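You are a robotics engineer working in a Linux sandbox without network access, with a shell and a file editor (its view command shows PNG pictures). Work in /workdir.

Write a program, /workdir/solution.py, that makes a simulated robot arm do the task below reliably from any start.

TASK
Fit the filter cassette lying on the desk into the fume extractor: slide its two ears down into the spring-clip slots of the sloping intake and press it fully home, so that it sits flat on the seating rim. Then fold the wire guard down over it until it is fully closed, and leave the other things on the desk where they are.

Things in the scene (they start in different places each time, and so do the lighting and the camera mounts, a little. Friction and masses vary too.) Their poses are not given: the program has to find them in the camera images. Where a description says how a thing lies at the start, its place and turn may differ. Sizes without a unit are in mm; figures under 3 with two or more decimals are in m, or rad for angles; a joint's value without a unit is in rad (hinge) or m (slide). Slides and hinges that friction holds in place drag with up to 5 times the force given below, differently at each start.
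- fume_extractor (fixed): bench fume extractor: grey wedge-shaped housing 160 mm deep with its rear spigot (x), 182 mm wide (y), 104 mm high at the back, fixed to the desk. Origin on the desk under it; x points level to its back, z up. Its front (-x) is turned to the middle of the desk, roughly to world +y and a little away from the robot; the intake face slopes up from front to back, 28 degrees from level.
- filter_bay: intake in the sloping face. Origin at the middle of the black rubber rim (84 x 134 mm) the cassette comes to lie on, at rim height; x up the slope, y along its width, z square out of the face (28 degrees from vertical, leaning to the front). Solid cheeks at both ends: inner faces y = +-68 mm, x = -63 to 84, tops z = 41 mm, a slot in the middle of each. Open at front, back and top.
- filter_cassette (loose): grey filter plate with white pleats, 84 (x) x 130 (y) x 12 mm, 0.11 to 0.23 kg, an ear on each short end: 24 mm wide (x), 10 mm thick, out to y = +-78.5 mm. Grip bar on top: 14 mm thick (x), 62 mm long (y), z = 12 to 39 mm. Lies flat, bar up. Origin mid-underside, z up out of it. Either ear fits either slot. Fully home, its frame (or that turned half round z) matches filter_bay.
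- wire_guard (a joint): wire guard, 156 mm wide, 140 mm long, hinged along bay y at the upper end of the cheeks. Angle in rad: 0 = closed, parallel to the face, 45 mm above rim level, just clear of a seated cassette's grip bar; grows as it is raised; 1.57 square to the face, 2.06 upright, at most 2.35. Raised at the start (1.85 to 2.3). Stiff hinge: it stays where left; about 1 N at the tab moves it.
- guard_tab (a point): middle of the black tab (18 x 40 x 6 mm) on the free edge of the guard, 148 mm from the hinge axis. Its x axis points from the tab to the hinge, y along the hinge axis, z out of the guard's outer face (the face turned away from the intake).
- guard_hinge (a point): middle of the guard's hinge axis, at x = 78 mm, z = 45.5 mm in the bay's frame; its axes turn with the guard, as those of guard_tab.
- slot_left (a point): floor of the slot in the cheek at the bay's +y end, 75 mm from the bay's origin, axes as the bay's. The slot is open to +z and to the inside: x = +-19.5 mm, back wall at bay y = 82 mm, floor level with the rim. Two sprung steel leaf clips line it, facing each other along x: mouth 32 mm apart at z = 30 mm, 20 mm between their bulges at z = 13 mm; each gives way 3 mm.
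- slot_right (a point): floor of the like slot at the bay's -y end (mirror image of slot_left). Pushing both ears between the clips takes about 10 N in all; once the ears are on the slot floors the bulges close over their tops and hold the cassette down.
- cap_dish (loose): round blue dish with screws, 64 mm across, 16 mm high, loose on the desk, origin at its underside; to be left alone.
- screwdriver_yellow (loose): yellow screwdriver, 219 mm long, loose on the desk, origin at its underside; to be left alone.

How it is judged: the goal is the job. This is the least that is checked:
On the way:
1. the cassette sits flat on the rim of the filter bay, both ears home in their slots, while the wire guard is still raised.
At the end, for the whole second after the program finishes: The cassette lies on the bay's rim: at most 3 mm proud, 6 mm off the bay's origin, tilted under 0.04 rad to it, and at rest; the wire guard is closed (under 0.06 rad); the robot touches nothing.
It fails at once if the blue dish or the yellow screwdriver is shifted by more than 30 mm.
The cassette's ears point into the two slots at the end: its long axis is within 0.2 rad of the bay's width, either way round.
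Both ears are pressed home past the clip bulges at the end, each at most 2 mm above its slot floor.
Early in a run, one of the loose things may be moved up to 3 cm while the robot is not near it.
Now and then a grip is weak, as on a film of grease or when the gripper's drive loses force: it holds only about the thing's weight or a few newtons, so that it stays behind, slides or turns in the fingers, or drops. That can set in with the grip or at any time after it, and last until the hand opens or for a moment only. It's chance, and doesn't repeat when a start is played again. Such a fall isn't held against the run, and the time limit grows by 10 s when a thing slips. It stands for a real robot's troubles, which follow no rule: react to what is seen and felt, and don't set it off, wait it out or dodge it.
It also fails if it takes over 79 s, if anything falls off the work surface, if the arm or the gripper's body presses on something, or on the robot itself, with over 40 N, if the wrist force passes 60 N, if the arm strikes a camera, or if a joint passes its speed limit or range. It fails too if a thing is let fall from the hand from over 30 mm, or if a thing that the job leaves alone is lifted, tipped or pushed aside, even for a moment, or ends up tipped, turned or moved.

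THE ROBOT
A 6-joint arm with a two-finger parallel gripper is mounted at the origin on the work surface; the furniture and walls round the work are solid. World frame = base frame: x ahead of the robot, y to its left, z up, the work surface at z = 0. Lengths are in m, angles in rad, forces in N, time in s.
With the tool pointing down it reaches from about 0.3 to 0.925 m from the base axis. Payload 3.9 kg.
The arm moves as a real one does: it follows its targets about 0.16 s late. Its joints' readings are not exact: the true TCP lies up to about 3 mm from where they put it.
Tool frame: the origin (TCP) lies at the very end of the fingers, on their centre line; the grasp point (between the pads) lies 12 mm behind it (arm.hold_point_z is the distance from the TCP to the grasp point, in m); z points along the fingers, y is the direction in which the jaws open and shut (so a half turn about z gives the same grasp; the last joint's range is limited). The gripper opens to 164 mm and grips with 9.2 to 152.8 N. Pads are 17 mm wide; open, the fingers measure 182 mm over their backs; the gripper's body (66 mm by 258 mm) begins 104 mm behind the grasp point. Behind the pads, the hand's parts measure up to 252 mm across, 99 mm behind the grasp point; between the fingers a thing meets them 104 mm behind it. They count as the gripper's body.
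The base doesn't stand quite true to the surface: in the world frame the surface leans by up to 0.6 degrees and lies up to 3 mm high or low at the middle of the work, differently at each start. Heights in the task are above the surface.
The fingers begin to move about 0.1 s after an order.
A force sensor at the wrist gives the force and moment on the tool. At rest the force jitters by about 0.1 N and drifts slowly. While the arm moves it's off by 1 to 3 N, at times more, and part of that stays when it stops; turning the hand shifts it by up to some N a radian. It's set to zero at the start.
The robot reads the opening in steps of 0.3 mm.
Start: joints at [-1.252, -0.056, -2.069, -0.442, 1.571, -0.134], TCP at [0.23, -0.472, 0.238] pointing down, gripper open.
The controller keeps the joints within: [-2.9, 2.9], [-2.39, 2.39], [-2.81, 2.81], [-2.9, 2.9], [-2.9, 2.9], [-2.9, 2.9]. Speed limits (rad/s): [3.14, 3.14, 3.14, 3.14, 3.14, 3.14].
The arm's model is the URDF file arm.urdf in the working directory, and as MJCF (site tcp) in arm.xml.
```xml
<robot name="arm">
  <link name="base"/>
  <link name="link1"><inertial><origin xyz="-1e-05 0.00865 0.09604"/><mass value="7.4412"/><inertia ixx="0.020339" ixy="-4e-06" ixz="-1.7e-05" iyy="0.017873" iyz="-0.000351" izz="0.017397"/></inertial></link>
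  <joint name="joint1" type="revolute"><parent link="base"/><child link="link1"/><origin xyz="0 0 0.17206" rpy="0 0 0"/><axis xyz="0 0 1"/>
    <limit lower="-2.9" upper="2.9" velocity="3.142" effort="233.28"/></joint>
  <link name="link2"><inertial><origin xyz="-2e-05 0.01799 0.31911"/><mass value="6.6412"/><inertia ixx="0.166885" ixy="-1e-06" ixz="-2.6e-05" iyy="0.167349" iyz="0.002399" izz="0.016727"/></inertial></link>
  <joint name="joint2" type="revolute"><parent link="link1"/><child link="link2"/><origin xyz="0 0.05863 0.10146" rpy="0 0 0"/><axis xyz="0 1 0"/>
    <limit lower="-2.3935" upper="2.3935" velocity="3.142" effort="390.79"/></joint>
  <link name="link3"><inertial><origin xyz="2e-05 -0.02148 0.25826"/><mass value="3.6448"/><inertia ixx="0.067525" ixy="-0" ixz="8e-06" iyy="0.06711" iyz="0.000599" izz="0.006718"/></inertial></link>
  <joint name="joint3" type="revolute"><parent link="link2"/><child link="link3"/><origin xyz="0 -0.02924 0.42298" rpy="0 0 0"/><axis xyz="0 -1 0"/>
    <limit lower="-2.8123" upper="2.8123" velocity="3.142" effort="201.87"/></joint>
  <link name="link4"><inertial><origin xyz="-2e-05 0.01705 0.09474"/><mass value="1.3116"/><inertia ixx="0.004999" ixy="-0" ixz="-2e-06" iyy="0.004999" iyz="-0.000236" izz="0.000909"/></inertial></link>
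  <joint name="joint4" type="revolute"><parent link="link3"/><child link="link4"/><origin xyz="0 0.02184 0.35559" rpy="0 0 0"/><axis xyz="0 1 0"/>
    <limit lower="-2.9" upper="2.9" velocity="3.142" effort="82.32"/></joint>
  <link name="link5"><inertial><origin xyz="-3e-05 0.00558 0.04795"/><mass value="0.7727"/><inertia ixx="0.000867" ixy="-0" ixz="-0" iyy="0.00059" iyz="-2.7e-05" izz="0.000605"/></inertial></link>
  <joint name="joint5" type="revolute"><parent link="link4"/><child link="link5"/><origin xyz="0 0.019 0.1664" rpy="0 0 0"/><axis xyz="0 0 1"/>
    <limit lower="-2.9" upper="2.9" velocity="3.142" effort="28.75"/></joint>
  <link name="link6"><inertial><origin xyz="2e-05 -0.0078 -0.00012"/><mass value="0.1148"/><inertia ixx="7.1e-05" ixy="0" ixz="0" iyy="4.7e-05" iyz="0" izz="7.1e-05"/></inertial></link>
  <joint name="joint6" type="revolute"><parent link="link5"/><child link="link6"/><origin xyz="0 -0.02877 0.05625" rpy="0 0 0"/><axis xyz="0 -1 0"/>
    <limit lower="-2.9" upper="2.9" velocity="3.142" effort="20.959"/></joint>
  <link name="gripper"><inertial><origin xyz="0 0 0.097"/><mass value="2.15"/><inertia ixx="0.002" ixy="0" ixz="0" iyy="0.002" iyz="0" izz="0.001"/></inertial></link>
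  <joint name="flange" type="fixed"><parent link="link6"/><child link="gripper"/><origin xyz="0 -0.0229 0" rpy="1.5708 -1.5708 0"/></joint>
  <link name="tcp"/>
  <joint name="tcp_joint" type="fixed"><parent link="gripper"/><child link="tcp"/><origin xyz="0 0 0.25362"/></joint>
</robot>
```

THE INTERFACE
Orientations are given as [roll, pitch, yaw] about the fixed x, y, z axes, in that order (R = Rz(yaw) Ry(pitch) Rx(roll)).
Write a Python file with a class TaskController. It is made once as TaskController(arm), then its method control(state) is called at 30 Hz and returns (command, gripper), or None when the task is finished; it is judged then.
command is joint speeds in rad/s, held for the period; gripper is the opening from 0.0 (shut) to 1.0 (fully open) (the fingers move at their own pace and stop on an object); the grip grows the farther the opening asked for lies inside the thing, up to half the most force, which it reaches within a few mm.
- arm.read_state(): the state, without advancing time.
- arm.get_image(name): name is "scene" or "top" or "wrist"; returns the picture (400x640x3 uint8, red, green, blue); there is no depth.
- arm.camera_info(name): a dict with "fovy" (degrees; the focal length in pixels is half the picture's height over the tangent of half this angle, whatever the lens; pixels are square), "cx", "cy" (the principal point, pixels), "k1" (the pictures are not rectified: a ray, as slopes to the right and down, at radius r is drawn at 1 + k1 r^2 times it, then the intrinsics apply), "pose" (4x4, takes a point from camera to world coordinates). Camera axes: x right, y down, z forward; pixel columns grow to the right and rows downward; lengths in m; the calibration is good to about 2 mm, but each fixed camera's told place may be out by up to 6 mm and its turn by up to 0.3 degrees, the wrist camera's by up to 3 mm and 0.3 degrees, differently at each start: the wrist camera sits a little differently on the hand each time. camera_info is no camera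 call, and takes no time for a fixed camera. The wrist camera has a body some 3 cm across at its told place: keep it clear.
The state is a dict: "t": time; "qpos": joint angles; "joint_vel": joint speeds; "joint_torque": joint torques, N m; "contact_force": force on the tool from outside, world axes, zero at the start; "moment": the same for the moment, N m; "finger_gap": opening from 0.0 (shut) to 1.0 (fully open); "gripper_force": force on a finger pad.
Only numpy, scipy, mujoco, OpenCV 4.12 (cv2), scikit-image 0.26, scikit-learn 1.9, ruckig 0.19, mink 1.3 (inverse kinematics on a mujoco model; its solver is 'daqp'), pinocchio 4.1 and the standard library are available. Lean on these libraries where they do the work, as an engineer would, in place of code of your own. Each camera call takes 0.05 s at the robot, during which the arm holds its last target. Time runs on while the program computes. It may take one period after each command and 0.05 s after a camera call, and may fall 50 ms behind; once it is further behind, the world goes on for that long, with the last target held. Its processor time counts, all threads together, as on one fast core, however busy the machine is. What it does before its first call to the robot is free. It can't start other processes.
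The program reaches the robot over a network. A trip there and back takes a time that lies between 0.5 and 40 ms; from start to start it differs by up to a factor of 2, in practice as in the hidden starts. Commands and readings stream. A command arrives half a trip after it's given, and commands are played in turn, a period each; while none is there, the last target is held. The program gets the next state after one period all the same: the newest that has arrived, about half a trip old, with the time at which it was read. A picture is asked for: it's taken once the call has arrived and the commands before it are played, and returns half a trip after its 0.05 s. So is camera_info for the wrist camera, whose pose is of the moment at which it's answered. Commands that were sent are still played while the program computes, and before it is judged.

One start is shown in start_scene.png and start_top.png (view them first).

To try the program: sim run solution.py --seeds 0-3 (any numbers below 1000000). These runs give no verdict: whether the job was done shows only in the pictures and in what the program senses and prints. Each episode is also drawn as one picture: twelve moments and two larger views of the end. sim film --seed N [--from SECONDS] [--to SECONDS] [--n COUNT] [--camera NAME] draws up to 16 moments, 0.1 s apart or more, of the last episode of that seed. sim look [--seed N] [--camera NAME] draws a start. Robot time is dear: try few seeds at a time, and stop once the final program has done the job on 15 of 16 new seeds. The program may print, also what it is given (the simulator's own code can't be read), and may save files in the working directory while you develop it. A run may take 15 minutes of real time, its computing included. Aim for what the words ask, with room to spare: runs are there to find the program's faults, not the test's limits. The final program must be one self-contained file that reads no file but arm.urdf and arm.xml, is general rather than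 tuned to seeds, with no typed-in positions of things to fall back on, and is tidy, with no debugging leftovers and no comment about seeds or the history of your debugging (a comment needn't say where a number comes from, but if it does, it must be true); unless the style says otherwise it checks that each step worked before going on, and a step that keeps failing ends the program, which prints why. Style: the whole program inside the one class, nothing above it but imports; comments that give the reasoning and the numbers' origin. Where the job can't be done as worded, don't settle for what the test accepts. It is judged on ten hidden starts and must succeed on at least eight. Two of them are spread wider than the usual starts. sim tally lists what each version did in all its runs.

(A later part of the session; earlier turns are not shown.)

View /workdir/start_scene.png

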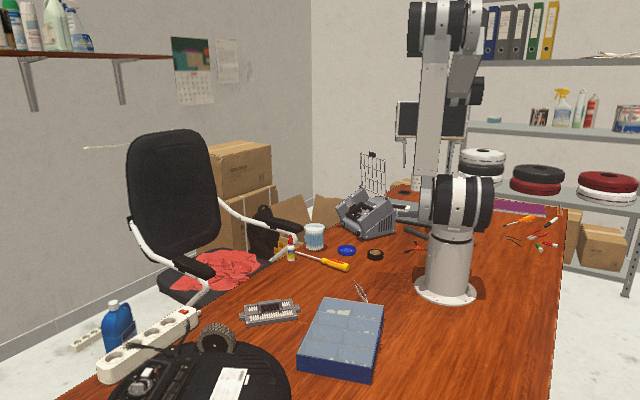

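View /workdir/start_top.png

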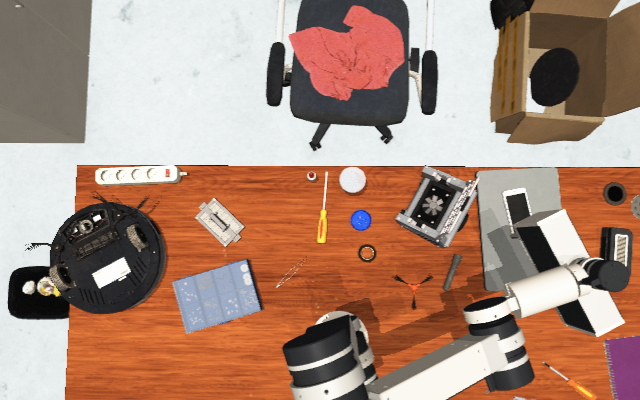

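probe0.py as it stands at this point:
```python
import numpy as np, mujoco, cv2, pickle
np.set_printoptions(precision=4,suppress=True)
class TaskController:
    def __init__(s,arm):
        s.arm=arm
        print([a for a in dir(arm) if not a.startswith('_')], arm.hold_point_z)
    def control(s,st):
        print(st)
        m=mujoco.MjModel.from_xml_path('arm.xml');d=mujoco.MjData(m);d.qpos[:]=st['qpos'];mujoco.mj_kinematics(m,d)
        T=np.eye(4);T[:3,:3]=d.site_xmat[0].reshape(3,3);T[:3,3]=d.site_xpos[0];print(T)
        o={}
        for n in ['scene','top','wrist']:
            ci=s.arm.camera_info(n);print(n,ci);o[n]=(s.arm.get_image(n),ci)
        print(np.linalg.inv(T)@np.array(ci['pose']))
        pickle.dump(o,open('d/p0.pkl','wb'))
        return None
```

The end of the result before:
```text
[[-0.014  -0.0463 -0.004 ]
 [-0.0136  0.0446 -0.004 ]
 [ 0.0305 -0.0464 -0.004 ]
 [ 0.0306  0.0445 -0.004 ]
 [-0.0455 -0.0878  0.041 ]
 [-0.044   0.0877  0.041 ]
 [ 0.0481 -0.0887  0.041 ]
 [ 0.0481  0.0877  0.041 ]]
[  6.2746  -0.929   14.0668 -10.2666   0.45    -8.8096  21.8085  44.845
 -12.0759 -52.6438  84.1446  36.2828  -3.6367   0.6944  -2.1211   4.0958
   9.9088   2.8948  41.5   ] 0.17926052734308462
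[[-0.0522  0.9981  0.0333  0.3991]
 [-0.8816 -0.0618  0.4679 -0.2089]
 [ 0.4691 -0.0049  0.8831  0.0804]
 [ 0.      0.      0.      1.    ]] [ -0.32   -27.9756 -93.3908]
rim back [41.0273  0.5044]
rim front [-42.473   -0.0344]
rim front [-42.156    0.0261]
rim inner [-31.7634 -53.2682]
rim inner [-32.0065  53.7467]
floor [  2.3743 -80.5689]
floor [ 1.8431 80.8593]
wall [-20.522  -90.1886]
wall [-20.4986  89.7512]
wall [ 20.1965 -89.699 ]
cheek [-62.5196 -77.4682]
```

```bash
cd /workdir; cat > solution.py <<'E'
import itertools
from types import SimpleNamespace

import cv2
import mujoco
import numpy as np
from scipy.optimize import least_squares
from scipy.spatial.transform import Rotation


class TaskController:
    """Fits the filter cassette into the fume extractor and closes the guard.

    The top camera finds both things roughly. The wrist camera then measures
    the bay and the cassette in the hand with the hand turned the same way, so
    the errors of its mount and of the joint readings mostly cancel. The
    cassette is pressed home by force and the guard is pushed shut along its arc.

    The job is a generator that yields one joint target per control period.
    Poses are 4x4 matrices; units are m, rad, N, s. Sizes come from the task
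    text unless marked "measured": those were taken from wrist pictures.
    """

    class Failed(Exception):
        """A step did not work; the message says why."""

    DT = 1 / 30
    JOINT_RANGE = np.array([2.9, 2.39, 2.81, 2.9, 2.9, 2.9]) - 0.015
    JOINT_SPEED = 2.0        # about two thirds of the 3.14 rad/s limit
    SETTLE = 0.35            # twice the arm's lag of 0.16 s
    FULL_GAP = 0.164
    PAD_HALF = 0.0085
    DOWN = np.diag([-1.0, 1.0, -1.0, 1.0])   # tool facing a frame, camera on its -x side

    # The bar is held by its ends. Held across its thickness, the gripper's
    # 258 mm body would lie along the slope and run into the raised guard.
    BAR_LENGTH = 0.062
    OPEN_GAP = 0.090         # 14 mm spare at each end, and still inside the cheeks
    GRIP_GAP = 0.050         # far enough inside the bar for the full grip
    # Fingertips 3 mm above the 12 mm plate: should the bar slide in the pads
    # while it is pressed, the tips land on the plate and push that instead.
    TIP_HEIGHT = 0.015
    CARRY_HEIGHT = 0.13      # the cassette's underside clears the desk's clutter

    SLOPE = np.radians(28)
    BAY_HEIGHT = 0.079       # bay origin above the desk, measured
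    ENTRY_HEIGHT = 0.056     # underside 15 mm above the cheek tops
    PRESS_FORCE = 25.0       # 2.5 times what the clips take; the wrist's limit is 60 N
    # Bright round heads in the bay's frame, measured: four screws round the
    # fan and four rivets on the cheek tops.
    SCREWS = np.array([[x, y, -0.012] for x in (-0.022, 0.022) for y in (-0.045, 0.045)])
    RIVETS = np.array([[x, y, 0.0415] for x in (-0.053, 0.0365) for y in (-0.0845, 0.0845)])
    SCREW_RADIUS, RIVET_RADIUS = 0.0036, 0.003

    HINGE = np.array([0.078, 0.0, 0.0455])
    TAB_RADIUS = 0.148
    TAB_HALF = np.array([0.009, 0.020, 0.003])
    GUARD_STOP_FORCE = 10.0  # twice the hinge's worst drag of 5 N

    def __init__(self, arm):
        cv2.setNumThreads(1)
        self.arm = arm
        self.model = mujoco.MjModel.from_xml_path("arm.xml")
        self.data = mujoco.MjData(self.model)
        self.site = self.model.site("tcp").id
        self.edges = self._cassette_edges()
        self.state = None
        self.q = None            # the joint target last sent
        self.gap = self.FULL_GAP
        self.holding = False
        self.bay = None
        self.job = self._job()

    def control(self, state):
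        self.state = state
        if self.q is None:
            self.q = np.array(state["qpos"], float)
        try:
            q = next(self.job)
        except StopIteration:
            return None
        except self.Failed as why:
            print(f"Giving up at {state['t']:.1f} s: {why}")
            return None
        speed, self.q = (q - self.q) / self.DT, q
        return speed, self.gap / self.FULL_GAP

    # ------------------------------------------------------------------ the job

    def _job(self):
        top = self._view("top")
        self.bay = self._spot_bay(top)
        guess = self._spot_cassette(top)
        yield from self._survey_bay()
        yield from self._fit_cassette(guess)
        yield from self._close_guard()
        print(f"Done at {self.state['t']:.1f} s: cassette seen seated, guard seen closed.")

    def _survey_bay(self):
        """Passes over the raised guard and measures the bay from far, then near."""
        # 50 mm above the top of an upright guard.
        clear = self._apply(self.bay, self.HINGE)[2] + self.TAB_RADIUS + self.TAB_HALF[0] + 0.05
        start, far = self._tool(), self._over_bay(0.16)
        up, across = start.copy(), far.copy()
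        up[2, 3] = across[2, 3] = max(clear, start[2, 3])
        # The hand turns by nearly half a turn in all. Beginning it on the way
        # up picks the direction that stays inside the last joint's range.
        yield from self._move(up @ self._pose(turn=(0, 0, -0.6)))
        yield from self._move(across)
        for height, shifts in ((0.16, (0, 0.02, -0.02)), (0.09, (0, 0.01, -0.01))):
            for shift in shifts:
                yield from self._move(self._over_bay(height) @ self._pose((shift, shift, 0)))
                bay = self._measure_bay((yield from self._look()))
                if bay is not None:
                    self.bay = bay
                    break
            else:
                raise self.Failed("the wrist camera cannot make out the bay's screws")

    def _fit_cassette(self, guess):
        """Looks where the cassette is and does what is left to do, until it is seated."""
        trouble = None
        for tries_left in range(5, -1, -1):
            cassette = yield from self._find_cassette(guess)
            if self._is_seated(cassette):
                return
            if trouble:
                print(f"{self.state['t']:.1f} s: {trouble}")
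            if not tries_left:
                raise self.Failed(f"the cassette could not be fitted ({trouble})")
            trouble = "the cassette is not seated after pressing"
            try:
                held = yield from self._grasp(cassette)
                if not self._is_in_slots(cassette):
                    held = yield from self._carry(held)
                yield from self._press_home(held)
            except self.Failed as why:
                trouble = str(why)
                if self.holding:
                    yield from self._set_down(cassette)
            guess = self._tool() @ self.DOWN @ self._pose((0, 0, -self.TIP_HEIGHT))
            yield from self._release()

    def _find_cassette(self, guess):
        """The cassette's pose by the wrist camera; the top camera helps if it is lost."""
        self.gap = self.FULL_GAP     # takes the fingers out of the picture
        for ask_top in (False, True, True):
            if ask_top:
                yield from self._clear_top_view()
                guess = self._spot_cassette(self._view("top"))
            if self._is_at_bay(guess):
                yield from self._travel(self._over_bay(0.10))
            else:
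                flat = self._pose((*guess[:2, 3], 0), (0, 0, self._yaw(guess)))
                yield from self._travel(self._over_cassette(flat, 0.14))
            cassette = self._search_cassette((yield from self._look()), guess)
            if cassette is not None and not self._is_at_bay(cassette):
                # Once more from close by, with the hand turned as it will grip.
                yield from self._move(self._over_cassette(cassette, 0.10))
                cassette = self._track_cassette((yield from self._look()), cassette)
            if cassette is not None:
                return cassette
        raise self.Failed("the cassette cannot be found lying bar up")

    def _grasp(self, cassette):
        """Grips the bar; returns the cassette's pose in the tool's frame."""
        cassette = self._handier_way_round(cassette)
        grip = cassette @ self._grip_pose()
        self.gap = self.OPEN_GAP
        yield from self._move(grip @ self._pose((0, 0, -0.045)))
        yield from self._fingers(self.OPEN_GAP)
        # 12 N is well clear of the 3 N that the sensor errs by in motion.
        if not (yield from self._move(grip, speed=0.08, force_limit=12.0)):
            raise self.Failed("the fingers met something on the way to the grip bar")
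        yield from self._wait(0.15)
        yield from self._fingers(self.GRIP_GAP)
        if not self._bar_in_fingers():
            raise self.Failed("the fingers missed the grip bar")
        self.holding = True
        return (yield from self._check_grip(np.linalg.inv(grip) @ cassette))

    def _check_grip(self, held):
        """Measures anew how the cassette sits in the hand, as it may slide or turn."""
        view = yield from self._look()
        cassette = self._track_cassette(view, view.tool @ held)
        if cassette is None:
            raise self.Failed("the cassette is not seen where it should be in the hand")
        return np.linalg.inv(view.tool) @ cassette

    def _carry(self, held):
        """Brings the cassette to just above the slots; returns its pose in the hand."""
        if self._is_at_bay(self._tool()):
            yield from self._move(self._pose(0.05 * self.bay[:3, 2]) @ self._tool(), speed=0.1)
        else:
            # A short first lift shows a failing grip while a fall is still harmless.
            yield from self._move(self._pose((0, 0, 0.02)) @ self._tool(), speed=0.1)
            gripped, held = held, (yield from self._check_grip(held))
            if np.linalg.norm(held[:3, 3] - gripped[:3, 3]) > 0.004:
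                raise self.Failed("the cassette slid in the fingers as it was lifted")
            up = self._tool()
            up[2, 3] = self.CARRY_HEIGHT + self.TIP_HEIGHT
            yield from self._move(up, speed=0.3)
            # 100 mm out along the bay's axis is in front of and above the cheeks.
            yield from self._move(self._tool_to_place(held, 0.10), speed=0.45)
        for _ in range(3):
            yield from self._move(self._tool_to_place(held, self.ENTRY_HEIGHT), speed=0.15)
            before, held = held, (yield from self._check_grip(held))
            if np.linalg.norm(held[:3, 3] - before[:3, 3]) < 0.002:
                break
        return held

    def _press_home(self, held):
        """Slides the ears into the slots and presses until the rim stops the cassette."""
        height = self._in_bay(self._tool() @ held)[2, 3]
        yield from self._move(self._tool_to_place(held, height), speed=0.05, force_limit=20.0)
        unloaded = self._force()
        # The clips narrow to the ears' 24 mm at a height of about 19 mm.
        if height > 0.024:
            yield from self._move(self._tool_to_place(held, 0.024), speed=0.07, force_limit=8.0)
        # The travel allows for the bar sliding in the pads.
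        if not (yield from self._push(-self.bay[:3, 2], self.PRESS_FORCE, height + 0.02, unloaded)):
            raise self.Failed("the cassette met no firm stop in the bay")

    def _set_down(self, origin):
        """Lowers a badly held cassette until it is supported, so that it does not fall."""
        if self._is_at_bay(self._tool()):
            down = -self.bay[:3, 2]
        else:
            down = -origin[:3, 2]
        self.holding = False
        yield from self._push(down, 8.0, 0.08, self._force())

    def _release(self):
        self.holding = False
        yield from self._fingers(self.OPEN_GAP)
        yield from self._move(self._tool() @ self._pose((0, 0, -0.06)), speed=0.2)

    def _close_guard(self):
        """Pushes the tab's outer face round the hinge with the shut fingers."""
        for _ in range(3):
            # Starting behind the guard's limit of 2.35 rad meets it wherever it stands.
            start, end = 2.45, 0.08
            above = self._pose((0, 0, 0.06)) @ self._tool_on_tab(start)
            up = above.copy()
            up[:2, 3] = self._tool()[:2, 3]
            self.gap = 0.0
            yield from self._move(up)
            yield from self._move(above)
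            yield from self._fingers(0.0)
            if not (yield from self._move(self._tool_on_tab(start), speed=0.15, force_limit=12.0)):
                raise self.Failed("there is no room for the fingers behind the guard")
            unloaded = self._force()
            arc = [self._tool_on_tab(angle) for angle in np.linspace(start, end, 60)]
            if (yield from self._follow(arc, 3.5, force_limit=20.0)):
                yield from self._push(-self.bay[:3, 2], self.GUARD_STOP_FORCE,
                                      end * self.TAB_RADIUS + 0.006, unloaded)
            yield from self._move(self._pose((0, 0, 0.06)) @ self._tool(), speed=0.2)
            self.gap = self.FULL_GAP
            yield from self._travel(self._over_bay(0.13))
            if self._guard_is_closed((yield from self._look())):
                return
            print(f"{self.state['t']:.1f} s: the guard is not seen closed")
        raise self.Failed("the guard does not close")

    # ------------------------------------------------- where the tool has to go

    def _over_bay(self, height):
        """Viewpoint; the offsets centre the bay in the unblocked part of the picture."""
        return self.bay @ self._pose((0.025, -0.01, height)) @ self._lean() @ self.DOWN

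    def _over_cassette(self, cassette, height):
        return self._handier_way_round(cassette) @ self._pose((0.02, 0, height)) @ self.DOWN

    def _lean(self):
        """How the hand leans from the bay's axis towards upright.

        Square is best, but a bay near the base folds the elbow to its limit;
        leaning unfolds it. Up to 0.3 rad the body clears a guard at 1.85 rad.
        """
        for angle in (0.0, 0.1, 0.2, 0.3):
            lean = self._pose(turn=(0, angle, 0))
            home = self.bay @ self._pose((0, 0, self.TIP_HEIGHT)) @ lean @ self.DOWN
            if abs(self._solve(home, self.q)[2]) < self.JOINT_RANGE[2] - 0.07:
                break
        return lean

    def _grip_pose(self):
        """The tool in the cassette's frame; a leaning fingertip's corner hangs lower."""
        lean = self._lean()
        return self._pose((0, 0, self.TIP_HEIGHT + self.PAD_HALF * lean[0, 2])) @ lean @ self.DOWN

    def _handier_way_round(self, cassette):
        """Of the cassette's two equal frames, the one turned more like the bay's."""
        if np.cos(self._yaw(cassette) - self._yaw(self.bay)) >= 0:
            return cassette
        return cassette @ self._pose(turn=(0, 0, np.pi))

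    def _tool_to_place(self, held, height):
        """The tool pose that puts the held cassette on the bay's axis at this height.

        The hand makes up for at most 0.12 rad of turn in the fingers, which spares
        the elbow's range; the ears are placed exactly and the rim squares up the rest.
        """
        usual = self.bay @ self._grip_pose()
        turn = self._turn(np.linalg.inv(usual) @ self.bay @ np.linalg.inv(held))
        turn[1] = np.clip(turn[1], -0.12, 0.12)
        tool = usual @ self._pose(turn=turn)
        ears = np.array([0, 0, 0.005])
        tool[:3, 3] += self._apply(self.bay, ears + (0, 0, height)) - self._apply(tool @ held, ears)
        return tool

    def _tab(self, angle):
        return self.bay @ self._pose(self.HINGE, (0, angle, 0)) @ self._pose((-self.TAB_RADIUS, 0, 0))

    def _tool_on_tab(self, angle):
        """The tool, straight down, with the fingertips' nearer edge on the tab's outer face."""
        tab = self._tab(angle)
        tool = self._pose(turn=(0, 0, self._yaw(self.bay))) @ self.DOWN
        standoff = self.TAB_HALF[2] + self.PAD_HALF * abs(tab[:3, 2] @ tool[:3, 0])
        tool[:3, 3] = self._apply(tab, (0, 0, standoff))
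        return tool

    def _in_bay(self, pose):
        return np.linalg.inv(self.bay) @ pose

    def _is_at_bay(self, pose):
        """Over the intake face, which reaches about 90 mm from the bay's origin."""
        x, y, z = self._in_bay(pose)[:3, 3]
        return abs(x) < 0.09 and abs(y) < 0.09 and z > -0.015

    def _is_in_slots(self, cassette):
        """Both ears are in their slots, below the clips' mouths."""
        ears = self._apply(self._in_bay(cassette), [[0, -0.075, 0], [0, 0.075, 0]])
        return self._is_at_bay(cassette) and np.all(np.abs(ears[:, [0, 2]]) < (0.008, 0.03))

    def _is_seated(self, cassette):
        """The task's limits: ears within 2 mm of the floors, 6 mm off, 0.04 rad of tilt."""
        pose = self._in_bay(cassette)
        ears = self._apply(pose, [[0, -0.075, 0], [0, 0.075, 0]])
        return (self._is_in_slots(cassette) and ears[:, 2].max() < 0.002
                and np.hypot(*pose[:2, 3]) < 0.006 and np.hypot(*pose[:2, 2]) < 0.04)

    # ------------------------------------------------------------------- motion

    def _tool(self, q=None):
        """The TCP's pose at joints q; by default at the present target."""
        self.data.qpos[:] = self.q if q is None else q
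        mujoco.mj_kinematics(self.model, self.data)
        pose = np.eye(4)
        pose[:3, :3] = self.data.site_xmat[self.site].reshape(3, 3)
        pose[:3, 3] = self.data.site_xpos[self.site]
        return pose

    def _solve(self, pose, q):
        """Inverse kinematics by short Newton steps, which keep to the branch of q."""
        jacobian = np.zeros((6, 6))
        for _ in range(60):
            now = self._tool(q)
            error = np.r_[pose[:3, 3] - now[:3, 3], self._turn(pose[:3, :3] @ now[:3, :3].T)]
            if np.abs(error).max() < 1e-5:
                return q
            mujoco.mj_comPos(self.model, self.data)
            mujoco.mj_jacSite(self.model, self.data, jacobian[:3], jacobian[3:], self.site)
            step = np.linalg.lstsq(jacobian, error, rcond=1e-4)[0]
            q = q + step * min(1.0, 0.2 / np.abs(step).max())
        raise self.Failed("a pose is out of the arm's reach")

    def _joints(self, pose, q):
        q = self._solve(pose, q)
        if np.any(np.abs(q) > self.JOINT_RANGE):
            raise self.Failed("a pose is outside the joints' range")
        return q

    def _force(self):
        return np.array(self.state["contact_force"], float)

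    def _bar_in_fingers(self):
        return abs(self.state["finger_gap"] * self.FULL_GAP - self.BAR_LENGTH) < 0.005

    def _step(self, q):
        """One control period. Fingers that close further have lost the cassette."""
        yield q
        if self.holding and not self._bar_in_fingers():
            self.holding = False
            raise self.Failed("the cassette slipped out of the fingers")

    def _wait(self, seconds):
        for _ in range(round(seconds / self.DT)):
            yield from self._step(self.q)

    def _fingers(self, gap):
        """Orders a gap and waits until the fingers are there or have stopped."""
        self.gap, seen = gap, []
        for _ in range(round(3.0 / self.DT)):
            seen.append(self.state["finger_gap"] * self.FULL_GAP)
            # Nine periods outlast the fingers' 0.1 s delay; the reading's step is 0.3 mm.
            if abs(seen[-1] - gap) < 0.002 or (len(seen) > 9 and np.ptp(seen[-5:]) < 0.0005):
                return
            yield from self._step(self.q)

    def _follow(self, poses, seconds, force_limit=np.inf):
        """Runs through evenly spaced poses with minimum jerk; False if force stops it."""
        path = [self.q]
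        for pose in poses[1:]:
            path.append(self._joints(pose, path[-1]))
        path, knots = np.array(path), np.linspace(0, 1, len(poses))
        # A minimum-jerk move peaks at 1.875 times its mean speed.
        steepest = np.abs(np.diff(path, axis=0)).max() / knots[1]
        count = int(np.ceil(max(seconds, 1.875 * steepest / self.JOINT_SPEED) / self.DT))
        unloaded = self._force()
        for u in np.arange(1, count + 1) / count:
            share = u ** 3 * (10 - 15 * u + 6 * u ** 2)
            yield from self._step(np.array([np.interp(share, knots, joint) for joint in path.T]))
            if np.linalg.norm(self._force() - unloaded) > force_limit:
                # The target runs ahead of the arm: take it back to where the arm is.
                for q in np.linspace(self.q, self.state["qpos"], 4)[1:]:
                    yield from self._step(q)
                return False
        return True

    def _move(self, goal, speed=0.6, force_limit=np.inf):
        """A straight move with this peak speed; False if force stops it."""
        start = self._tool()
        shift, turn = goal[:3, 3] - start[:3, 3], self._turn(np.linalg.inv(start) @ goal)
        length, angle = np.linalg.norm(shift), np.linalg.norm(turn)
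        shares = np.linspace(0, 1, 3 + int(length / 0.015 + angle / 0.15))
        poses = [self._pose(s * shift) @ start @ self._pose(turn=s * turn) for s in shares]
        # Peak acceleration is 5.8 distance / time^2: held to 1.5 m/s^2 and 6 rad/s^2.
        seconds = max(0.15, 1.875 * length / speed, np.sqrt(5.8 * max(length / 1.5, angle / 6)))
        return (yield from self._follow(poses, seconds, force_limit))

    def _travel(self, goal):
        """Moves the empty hand; over a distance it first rises above the clutter."""
        up = self._tool()
        if np.linalg.norm(goal[:2, 3] - up[:2, 3]) > 0.08 and up[2, 3] < self.CARRY_HEIGHT:
            up[2, 3] = max(self.CARRY_HEIGHT, goal[2, 3])
            yield from self._move(up)
        yield from self._move(goal)

    def _clear_top_view(self):
        """Lifts the hand and swings it to the bay's front side, off the place it covered."""
        up = self._tool()
        up[2, 3] = 2 * self.CARRY_HEIGHT
        yield from self._move(up)
        yield from self._move(self._pose(turn=(0, 0, 0.8)) @ up)
        yield from self._wait(self.SETTLE)

    def _push(self, direction, force, travel, unloaded):
        """Advances until this force has stood for 0.3 s; False if it is not met.

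        The speed falls as the force builds, and the hand gives way to side
        loads, so that the slots guide the cassette.
        """
        pose, side, firm = self._tool(), np.zeros(3), 0
        start = pose[:3, 3].copy()
        advance = 0.0
        for _ in range(round(8.0 / self.DT)):
            load = self._force() - unloaded
            resistance = -load @ direction
            lateral = load + resistance * direction
            firm = firm + 1 if resistance > 0.85 * force else 0
            if firm * self.DT >= 0.3 or advance > travel:
                break
            advance += np.clip(0.0007 * (force - resistance), -0.02, 0.02) * self.DT
            # Side loads under 3 N may be sensor error.
            excess = lateral * max(0.0, 1 - 3.0 / (np.linalg.norm(lateral) + 1e-9))
            side = np.clip(side + 0.0004 * excess * self.DT, -0.005, 0.005)
            pose[:3, 3] = start + advance * direction + side
            yield from self._step(self._joints(pose, self.q))
        return firm * self.DT >= 0.3

    # ------------------------------------------------------------------ cameras

    def _view(self, name):
        image, info = self.arm.get_image(name), self.arm.camera_info(name)
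        focal = image.shape[0] / 2 / np.tan(np.radians(info["fovy"]) / 2)
        return SimpleNamespace(image=image.astype(np.float32), pose=np.array(info["pose"]), focal=focal,
                               centre=np.array([info["cx"], info["cy"]]), k1=info["k1"],
                               free=np.ones(image.shape[:2], np.float32), tool=None)

    def _look(self):
        """A wrist picture at rest; its mask `free` leaves out the gripper itself."""
        yield from self._wait(self.SETTLE)
        view = self._view("wrist")
        view.tool = self._tool()
        inner = self.state["finger_gap"] * self.FULL_GAP / 2
        body = list(itertools.product((-0.031, 0.031), (-0.129, 0.129), (-0.116, -0.15)))
        # A finger is 9 mm thick at its tip and 44 mm at its root; 3 mm are added all round.
        outline = ((-0.003, 0.003), (0.012, 0.003), (0.047, -0.111), (-0.003, -0.111))
        fingers = [[(x, sign * (inner + y), z) for x in (-0.0115, 0.0115) for y, z in outline]
                   for sign in (-1, 1)]
        for part in (body, *fingers):
            corners = self._project(view, self._apply(view.tool, part))
            cv2.fillConvexPoly(view.free, cv2.convexHull(corners.astype(np.int32)), 0)
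        return view

    @staticmethod
    def _project(view, points):
        local = (points - view.pose[:3, 3]) @ view.pose[:3, :3]
        slope = local[..., :2] / local[..., 2:]
        return slope * (1 + view.k1 * (slope ** 2).sum(-1, keepdims=True)) * view.focal + view.centre

    @staticmethod
    def _sample(image, pixels):
        """The picture's values at a 2-D array of pixel positions; zero outside it."""
        return cv2.remap(image, pixels.astype(np.float32), None, cv2.INTER_LINEAR)

    @staticmethod
    def _grid(half_x, half_y, pitch):
        """Points of a plane z = 0, with x along the rows and y down the columns."""
        x, y = (pitch * np.arange(-round(h / pitch), round(h / pitch) + 1) for h in (half_x, half_y))
        return np.stack(np.broadcast_arrays(x[None], y[:, None], 0.0), -1)

    def _work_area(self, height, pitch):
        """Level grid over what lies ahead of the base within the arm's reach."""
        return self._grid(0.4, 0.8, pitch) + (0.45, 0, height)

    @staticmethod
    def _best_match(features, points, templates, method):
        """Score, grid point and yaw of the best of some (yaw, template) pairs."""
        found = []
        for yaw, template in templates:
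            _, score, _, (column, row) = cv2.minMaxLoc(cv2.matchTemplate(features, template, method))
            half = len(template) // 2
            found.append((score, points[row + half, column + half], yaw))
        return max(found, key=lambda match: match[0])

    # ----------------------------------------------------------- seeing the bay

    def _spot_bay(self, top):
        """Rough pose: a black rectangle with a grey fan in it and grey housing round it."""
        pitch = 0.003        # about one pixel of the top camera
        points = self._work_area(self.BAY_HEIGHT, pitch)
        # The least colour channel is bright for grey only; the cap evens out shade and sun.
        grey = np.minimum(self._sample(top.image, self._project(top, points)).min(2), 130)
        templates = []
        for yaw in -np.pi / 2 + np.arange(-1.4, 1.0, 0.06):      # its back is roughly to -y
            x, y, _ = np.abs(self._apply(self._pose(turn=(0, 0, -yaw)), self._grid(0.1, 0.1, pitch))).T
            x, y = x.T / np.cos(self.SLOPE), y.T
            housing = (x < 0.066) & (y < 0.091)
            black = ((x < 0.042) & (y < 0.067) | (x < 0.012) & (y < 0.082)) & (np.hypot(x, y) > 0.024)
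            template = np.where(housing, black[housing].mean() - black, 0)
            templates.append((yaw, template.astype(np.float32)))
        score, place, yaw = self._best_match(grey, points, templates, cv2.TM_CCOEFF_NORMED)
        if score < 0.3:
            raise self.Failed("the top camera does not show the fume extractor")
        return self._pose(place, (0, 0, yaw)) @ self._pose(turn=(0, -self.SLOPE, 0))

    def _disc_map(self, view, pose, point, radius, reach, pitch):
        """How much each place within reach of a point of this frame looks like a bright disc."""
        rim = 1.6 * radius
        disc = np.clip((radius - np.linalg.norm(self._grid(rim, rim, pitch), axis=2)) / 0.001 + 0.5, 0, 1)
        half = (len(disc) // 2 + round(reach / pitch)) * pitch
        pixels = self._project(view, self._apply(pose, point + self._grid(half, half, pitch)))
        # The logarithm makes a shadow across a head count for little.
        patch = np.log(self._sample(view.image, pixels).mean(2) + 10)
        return cv2.matchTemplate(patch, disc.astype(np.float32), cv2.TM_CCOEFF_NORMED)

    def _measure_bay(self, view):
        """The bay's pose from its screws and rivets, or None if they are not seen."""
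        def peak(scores, pitch):
            _, score, _, at = cv2.minMaxLoc(scores)
            return score, np.r_[(np.array(at) - len(scores) // 2) * pitch, 0]

        def misfit(change):
            moved = level @ self._pose(change[:3], change[3:]) @ slope
            pixels = self._project(view, self._apply(moved, heads))
            # The desk leans by 0.01 rad at most: that much weighs like a 0.2 pixel miss.
            return np.r_[(pixels - seen).ravel(), 20 * change[3:5]]

        # The four screws are first sought together, as one rigid pattern.
        maps = [self._disc_map(view, self.bay, p, self.SCREW_RADIUS, 0.025, 0.001) for p in self.SCREWS]
        slack = np.ones((7, 7), np.uint8)
        votes = cv2.blur(sum(cv2.dilate(np.maximum(m, 0) ** 3, slack) for m in maps), (5, 5))
        bay = self.bay @ self._pose(peak(votes, 0.001)[1])

        slope = self._pose(turn=(0, -self.SLOPE, 0))
        heads, seen = [], []
        for points, radius, reach in ((self.SCREWS, self.SCREW_RADIUS, 0.009),
                                      (self.RIVETS, self.RIVET_RADIUS, 0.003)):
            for point in points:
                score, shift = peak(self._disc_map(view, bay, point, radius, reach, 0.0002), 0.0002)
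                if score > 0.7:
                    heads.append(point)
                    seen.append(self._project(view, self._apply(bay, point + shift)))
            if len(heads) < 3:
                return None
            level = self._pose(bay[:3, 3], (0, 0, self._yaw(bay)))
            fit = least_squares(misfit, np.zeros(6), loss="soft_l1", f_scale=0.4, x_scale="jac")
            bay = level @ self._pose(fit.x[:3], fit.x[3:]) @ slope
        misses = np.linalg.norm(fit.fun[:-2].reshape(-1, 2), axis=1)
        return bay if np.sum(misses < 1.0) >= 4 else None

    def _guard_is_closed(self, view):
        """Whether the black tab fills the place it has when the guard is closed."""
        face = self._grid(*(0.7 * self.TAB_HALF[:2]), 0.001) + (0, 0, self.TAB_HALF[2])
        tab = self._sample(view.image, self._project(view, self._apply(self._tab(0.0), face))).max(2)
        cheeks = self._sample(view.image, self._project(view, self._apply(self.bay, self.RIVETS))[None])
        return np.mean(tab < 0.5 * cheeks.max()) > 0.85

    # ------------------------------------------------------ seeing the cassette

    @staticmethod
    def _cassette_edges():
        """Points every 4 mm along the cassette's edges, with their directions.

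        `outward` is the normal of the side face that has to be turned to the
        camera for a bottom edge to show; it is zero for the edges on top.
        """
        # One quarter, in mm: start, end, z, outward. The pleat window is measured.
        quarter = [((42, 0), (42, 65), 12, (0, 0)), ((42, 0), (42, 65), 0, (1, 0)),        # long side
                   ((12, 65), (42, 65), 12, (0, 0)), ((12, 65), (42, 65), 0, (0, 1)),      # short side
                   ((12, 65), (12, 78.5), 10, (0, 0)), ((12, 65), (12, 78.5), 0, (1, 0)),  # ear's side
                   ((0, 78.5), (12, 78.5), 10, (0, 0)), ((0, 78.5), (12, 78.5), 0, (0, 1)),
                   ((33, 0), (33, 55), 12, (0, 0)), ((8, 55), (33, 55), 12, (0, 0)),       # pleat window
                   ((8, 33), (8, 55), 12, (0, 0)),
                   ((6.5, 0), (6.5, 28), 38, (0, 0))]                                      # bar's rounded top
        rows = []
        for (start, end, z, outward), sign in itertools.product(quarter, itertools.product((-1, 1), repeat=2)):
            start, end = np.multiply(start, sign), np.multiply(end, sign)
            length = np.linalg.norm(end - start)
            count = round(length / 4)
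            for share in (np.arange(count) + 0.5) / count:
                rows.append([np.r_[start + share * (end - start), z] / 1000,
                             np.r_[(end - start) / length, 0], np.r_[np.multiply(outward, sign), 0]])
        points, along, outward = np.array(rows).transpose(1, 0, 2)
        return SimpleNamespace(points=points, along=along, outward=outward)

    def _match_outline(self, view, frame, points, pitch, contrast):
        """Best pose of the plate's top on a grid of points given in this frame.

        It matches edge directions, as doubled angles so that it makes no
        difference which side is brighter. Gradients well above `contrast`
        all count alike, so that lighting matters little.
        """
        pixels = self._project(view, self._apply(frame, points))
        flat = cv2.GaussianBlur(self._sample(view.image, pixels), (0, 0), 0.8)
        free = cv2.erode(self._sample(view.free, pixels), np.ones((5, 5), np.uint8))
        gx, gy = (cv2.Sobel(flat, -1, *order, scale=1 / 8) for order in ((1, 0), (0, 1)))
        weight = free / ((gx * gx + gy * gy).sum(2) + contrast ** 2)
        field = np.dstack([(gx * gx - gy * gy).sum(2) * weight, (2 * gx * gy).sum(2) * weight])

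        on_top = np.abs(self.edges.points[:, 2] - 0.011) < 0.002
        half, templates = round(0.082 / pitch), []
        for yaw in np.arange(0, np.pi, np.pi / 48):
            turn = self._pose(turn=(0, 0, yaw))
            cells = np.round(self._apply(turn, self.edges.points[on_top]) / pitch).astype(int) + half
            ax, ay, _ = self._apply(turn, self.edges.along[on_top]).T
            template = np.zeros((2 * half + 1, 2 * half + 1, 2), np.float32)
            template[cells[:, 1], cells[:, 0]] = np.c_[ay * ay - ax * ax, -2 * ax * ay] / len(cells)
            templates.append((yaw, template))
        _, place, yaw = self._best_match(field, points, templates, cv2.TM_CCORR)
        return frame @ self._pose(place - (0, 0, 0.012), (0, 0, yaw))

    def _spot_cassette(self, top):
        """Rough pose: a light, colourless patch of the plate's shape with desk round it."""
        pitch = 0.003
        points = self._work_area(0.012, pitch)
        flat = self._sample(top.image, self._project(top, points))
        # Least over greatest colour channel: near 1 for grey, under 0.4 for the wood.
        grey = np.clip((flat.min(2) / (flat.max(2) + 20) - 0.4) / 0.3, 0, 1)
        templates = []
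        for yaw in np.arange(0, np.pi, np.pi / 36):
            x, y, _ = np.abs(self._apply(self._pose(turn=(0, 0, -yaw)), self._grid(0.1, 0.1, pitch))).T
            plate = ((x < 0.042) & (y < 0.065) | (x < 0.012) & (y < 0.0785)).T
            around = cv2.dilate(plate.astype(np.uint8), np.ones((9, 9), np.uint8)).astype(bool) & ~plate
            templates.append((yaw, (plate / plate.sum() - around / around.sum()).astype(np.float32)))
        _, place, yaw = self._best_match(grey, points, templates, cv2.TM_CCORR)
        return self._pose((*place[:2], 0), (0, 0, yaw))

    def _search_cassette(self, view, guess):
        """Seeks the cassette near a guess, on the desk or on the extractor; None if unseen."""
        pitch = 0.002
        planes = [(self._pose((*guess[:2, 3], 0)), 0.22)]
        if np.linalg.norm(guess[:2, 3] - self.bay[:2, 3]) < 0.2:
            # Seated, resting on the clips, or lying on the cheeks.
            planes = [(self.bay @ self._pose((0, 0, z)), 0.14) for z in (0, 0.019, 0.041)] + planes
        starts = (self._match_outline(view, frame, self._grid(half, half, pitch) + (0, 0, 0.012), pitch, 8.0)
                  for frame, half in planes)
        return self._best_fit(view, starts)

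    def _track_cassette(self, view, expected):
        """The cassette's pose if it is at or near the expected one, else None."""
        shifts = [(x, 0, z) for z in (0, -0.008, -0.016) for x in (0, -0.006, 0.006)]
        return self._best_fit(view, (expected @ self._pose(shift) for shift in shifts))

    def _best_fit(self, view, starts):
        """Fits the edges from each start, then from tilted ones, until a fit is convincing."""
        fits = []
        for start in starts:
            fits.append((*self._fit_edges(view, start, 0.3), start))
            if fits[-1][0] > 0.8:
                break
        score, pose, start = max(fits, key=lambda fit: fit[0])
        if score <= 0.8:
            middle = self._pose((0, 0, 0.02))
            for roll, pitch in itertools.product((0, -0.2, 0.2), (0, -0.25, 0.25, -0.5, 0.5)):
                tilted = start @ middle @ self._pose(turn=(roll, pitch, 0)) @ np.linalg.inv(middle)
                fits.append((*self._fit_edges(view, tilted, 0.3), start))
            score, pose, start = max(fits, key=lambda fit: fit[0])
        if score < 0.6:
            return None
        # One picture gives a plate's tilt only roughly. If it agrees with the
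        # support or grip that the start stands for, that is the better figure.
        turn = self._turn(np.linalg.inv(start) @ pose)
        if np.hypot(*turn[:2]) < 0.04:
            pose[:3, :3] = (start @ self._pose(turn=(0, 0, turn[2])))[:3, :3]
            _, pose = self._fit_edges(view, pose, 0.002)
        return pose

    def _fit_edges(self, view, start, tilt_spread):
        """Moves the edge model onto the picture's edges; returns (share that fits, pose)."""
        edges, change = self.edges, np.zeros(6)
        stiffness = 1 / np.array([0.02, 0.02, 0.02, tilt_spread, tilt_spread, 0.3]) ** 2
        offsets = np.arange(-14, 14.1, 0.5)
        pose = start
        for spread in (7.0, 5.0, 3.5, 2.5, 1.8, 1.3, 1.0, 1.0):    # pixels, narrowing
            eye = self._apply(np.linalg.inv(pose), view.pose[:3, 3])
            pixels = self._project(view, self._apply(pose, edges.points))
            shown = ((((eye - edges.points) * edges.outward).sum(1) >= 0)
                     & (self._sample(view.free, pixels[None])[0] > 0.99))
            if shown.sum() < 60:
                return 0.0, pose
            points, pixels = edges.points[shown], pixels[shown]
            along = self._project(view, self._apply(pose, points + 0.001 * edges.along[shown])) - pixels
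            along /= np.linalg.norm(along, axis=1, keepdims=True)
            across = along[:, ::-1] * (1, -1)

            # Colour profiles across each edge, averaged along it to mute the pleats.
            line = pixels[:, None] + offsets[:, None] * across[:, None]
            profile = sum(self._sample(view.image, line + s * along[:, None]) for s in (-2, 0, 2)) / 3
            step = np.linalg.norm(profile[:, 3:] - profile[:, :-3], axis=2)
            middle, at = step[:, 1:-1], offsets[2:-3] + 0.25
            is_edge = (middle >= step[:, :-2]) & (middle > step[:, 2:]) & (middle > 8)
            merit = is_edge * middle / (middle + 20) * np.exp(-0.5 * (at / (1.5 * spread)) ** 2)
            miss = np.where(merit.max(1) > 0, at[merit.argmax(1)], offsets[-1])

            # One Gauss-Newton step, in which far misses count for little.
            weight = 1 / (1 + (miss / spread) ** 2) ** 2
            motions = [*np.eye(3), *(np.cross(axis, points) for axis in np.eye(3))]
            moved = np.array([points + 1e-5 * motion for motion in motions])
            jacobian = ((self._project(view, self._apply(pose, moved)) - pixels) * across).sum(2) / 1e-5
            update = np.linalg.solve((jacobian * weight) @ jacobian.T + np.diag(stiffness),
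                                     jacobian @ (weight * miss) - stiffness * change)
            change += update
            pose = pose @ self._pose(update[:3], update[3:])
        return np.mean(np.abs(miss) < 1.0), pose

    # ----------------------------------------------------------------- geometry

    @staticmethod
    def _pose(place=(0, 0, 0), turn=(0, 0, 0)):
        """A pose from a position and a rotation vector."""
        pose = np.eye(4)
        pose[:3, :3] = cv2.Rodrigues(np.array(turn, float))[0]
        pose[:3, 3] = place
        return pose

    @staticmethod
    def _apply(pose, points):
        return np.asarray(points) @ pose[:3, :3].T + pose[:3, 3]

    @staticmethod
    def _turn(pose):
        return Rotation.from_matrix(pose[:3, :3]).as_rotvec()

    @staticmethod
    def _yaw(pose):
        """Heading of a frame's x axis, read from its y axis, which stays level on the slope."""
        return np.arctan2(-pose[0, 1], pose[1, 1])
E
cat > mkdev.py <<'E'
import sys
s=open('solution.py').read().replace('class TaskController:','class Base:')
s+='''
import pickle,time
np.set_printoptions(precision=1,suppress=True,linewidth=150)
class TaskController(Base):
    def __init__(s,arm):
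        super().__init__(arm);s.log=[];s.rec=[];s.sc=[]
    def p(s,*a): print(f"  [{s.state['t']:.1f}]",*a)
    def six(s,T): return np.r_[T[:3,3],s._turn(T)]*1000
    def control(s,st):
        r=super().control(st);s.log.append((st,s.q,s.gap,s.holding))
        if r is None or len(s.log)%3000==0:
            n='d/r%d.pkl'%(s.arm.camera_info('top')['cx']*1e4%1e4);pickle.dump((s.rec,s.log,s.bay),open(n,'wb'));print(n,'q3min',min(l[1][2] for l in s.log))
        return r
    def _spot_bay(s,v):
        r=super()._spot_bay(v);s.rec.append(('top',v,r));return r
    def _measure_bay(s,v):
        r=super()._measure_bay(v);s.rec.append(('bay',v,s.bay,r));s.p('bay',None if r is None else (s.six(s._in_bay(r)),r[:3,3]*1000,round(s._yaw(r),2)));return r
    def _fit_edges(s,*a):
        r=super()._fit_edges(*a);s.sc.append(r[0]);return r
    def _best_fit(s,v,starts):
        s.sc=[];used=[]
        def g():
            for x in starts: used.append(x);yield x
        r=super()._best_fit(v,g());s.rec.append(('fit',v,used,r))
        s.p('fit n=%d best %.2f last %.2f'%(len(s.sc),max(s.sc),s.sc[-1]),*(() if r is None else ('hand',s.six(np.linalg.inv(v.tool@s.DOWN)@r),'gf %.0f'%s.state['gripper_force']) if s.holding else ('bay',s.six(s._in_bay(s._handier_way_round(r)))) if s._is_at_bay(r) else ('world',s.six(r))));return r
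    def _push(s,d,f,t,u):
        r=yield from super()._push(d,f,t,u);s.p('push',r,s._in_bay(s._tool(s.state['qpos']))[:3,3]*1000,(s._force()-u)@s.bay[:3,:3]);return r
    def _guard_is_closed(s,v):
        r=super()._guard_is_closed(v);s.rec.append(('guard',v,r));return r
'''
if len(sys.argv)>1: s+=open(sys.argv[1]).read()
open('dev.py','w').write(s)
E
for s in $(seq 10 29); do sim look --seed $s --camera top >/dev/null; done
cat > t3.py <<'E'
import pickle,glob,time
from solution import *
np.set_printoptions(precision=4,suppress=True)
class A:
    def get_image(s,n): return s.im
    def camera_info(s,n): return s.ci
a=A();c=TaskController(a);a.ci=pickle.load(open('d/p0.pkl','rb'))['top'][1]
out=[]
for i in [*range(1,7),*range(8,28)][::-1]:
    im=cv2.imread(f'pics/look_{i}.png');a.im=im[:,:,::-1];v=c._view('top');t=time.time();B=c._spot_bay(v);C=c._spot_cassette(v);t=time.time()-t
    for T in B,C: cv2.polylines(im,[c._project(v,c._apply(T,[[.042,.066,0],[.042,-.066,0],[-.042,-.066,0],[-.042,.066,0]])).round().astype(np.int32)],True,(0,255,0))
    out.append(im[130:290,150:510])
print(t);out+= [out[0]*0]*2
cv2.imwrite('m.png',np.vstack([np.hstack(out[i:i+4]) for i in range(0,28,4)]))
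o,l=pickle.load(open('d/p1.pkl','rb'));c.bay=B;print(B)
for k in (2,3,4,5):
    a.im,a.ci,_=o[k];t=time.time();r=c._measure_bay(c._view(''));print(r[:3,3],Rotation.from_matrix(r[:3,:3]).as_euler('xyz',degrees=True),time.time()-t)
for k in (7,8,9,10):
    a.im,a.ci,_=o[k];v=c._view('');v.free[270:]=0;t=time.time();r=c._search_cassette(v,C);t=time.time()-t;s,p=c._fit_edges(v,r,.3);print(r[:3,3],c._turn(r),t,s,p[:3,2])
E
python3 t3.py
```

View /workdir/m.png

```text
0.21964573860168457
[[-0.0177  0.9998  0.0094  0.402 ]
 [-0.8828 -0.02    0.4694 -0.204 ]
 [ 0.4695  0.      0.8829  0.079 ]
 [ 0.      0.      0.      1.    ]]
[ 0.3978 -0.211   0.0758] [ -0.8825 -28.1656 -93.1717] 0.02574610710144043
[ 0.3989 -0.2127  0.0775] [ -0.6066 -28.1744 -93.2706] 0.025299549102783203
[ 0.3994 -0.2121  0.0777] [ -0.8034 -28.0916 -93.3068] 0.022080659866333008
[ 0.3994 -0.212   0.0779] [ -0.6708 -28.0628 -93.3675] 0.026230812072753906
[ 0.4654  0.3379 -0.0029] [0.     0.001  0.1526] 0.1871967315673828 0.9883720930232558 [ 0.019  -0.0066  0.9998]
[ 0.4658  0.3383 -0.0023] [-0.      0.0014  0.1527] 0.17882704734802246 0.9341085271317829 [ 0.014  -0.0024  0.9999]
[ 0.4656  0.3385 -0.0021] [0.0001 0.0019 0.1525] 0.18453121185302734 0.8793103448275862 [ 0.0198 -0.0106  0.9997]
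[ 0.4659  0.3364 -0.0024] [-0.0004  0.0011  0.1535] 0.18197369575500488 0.9844961240310077 [0.0103 0.0131 0.9999]
```

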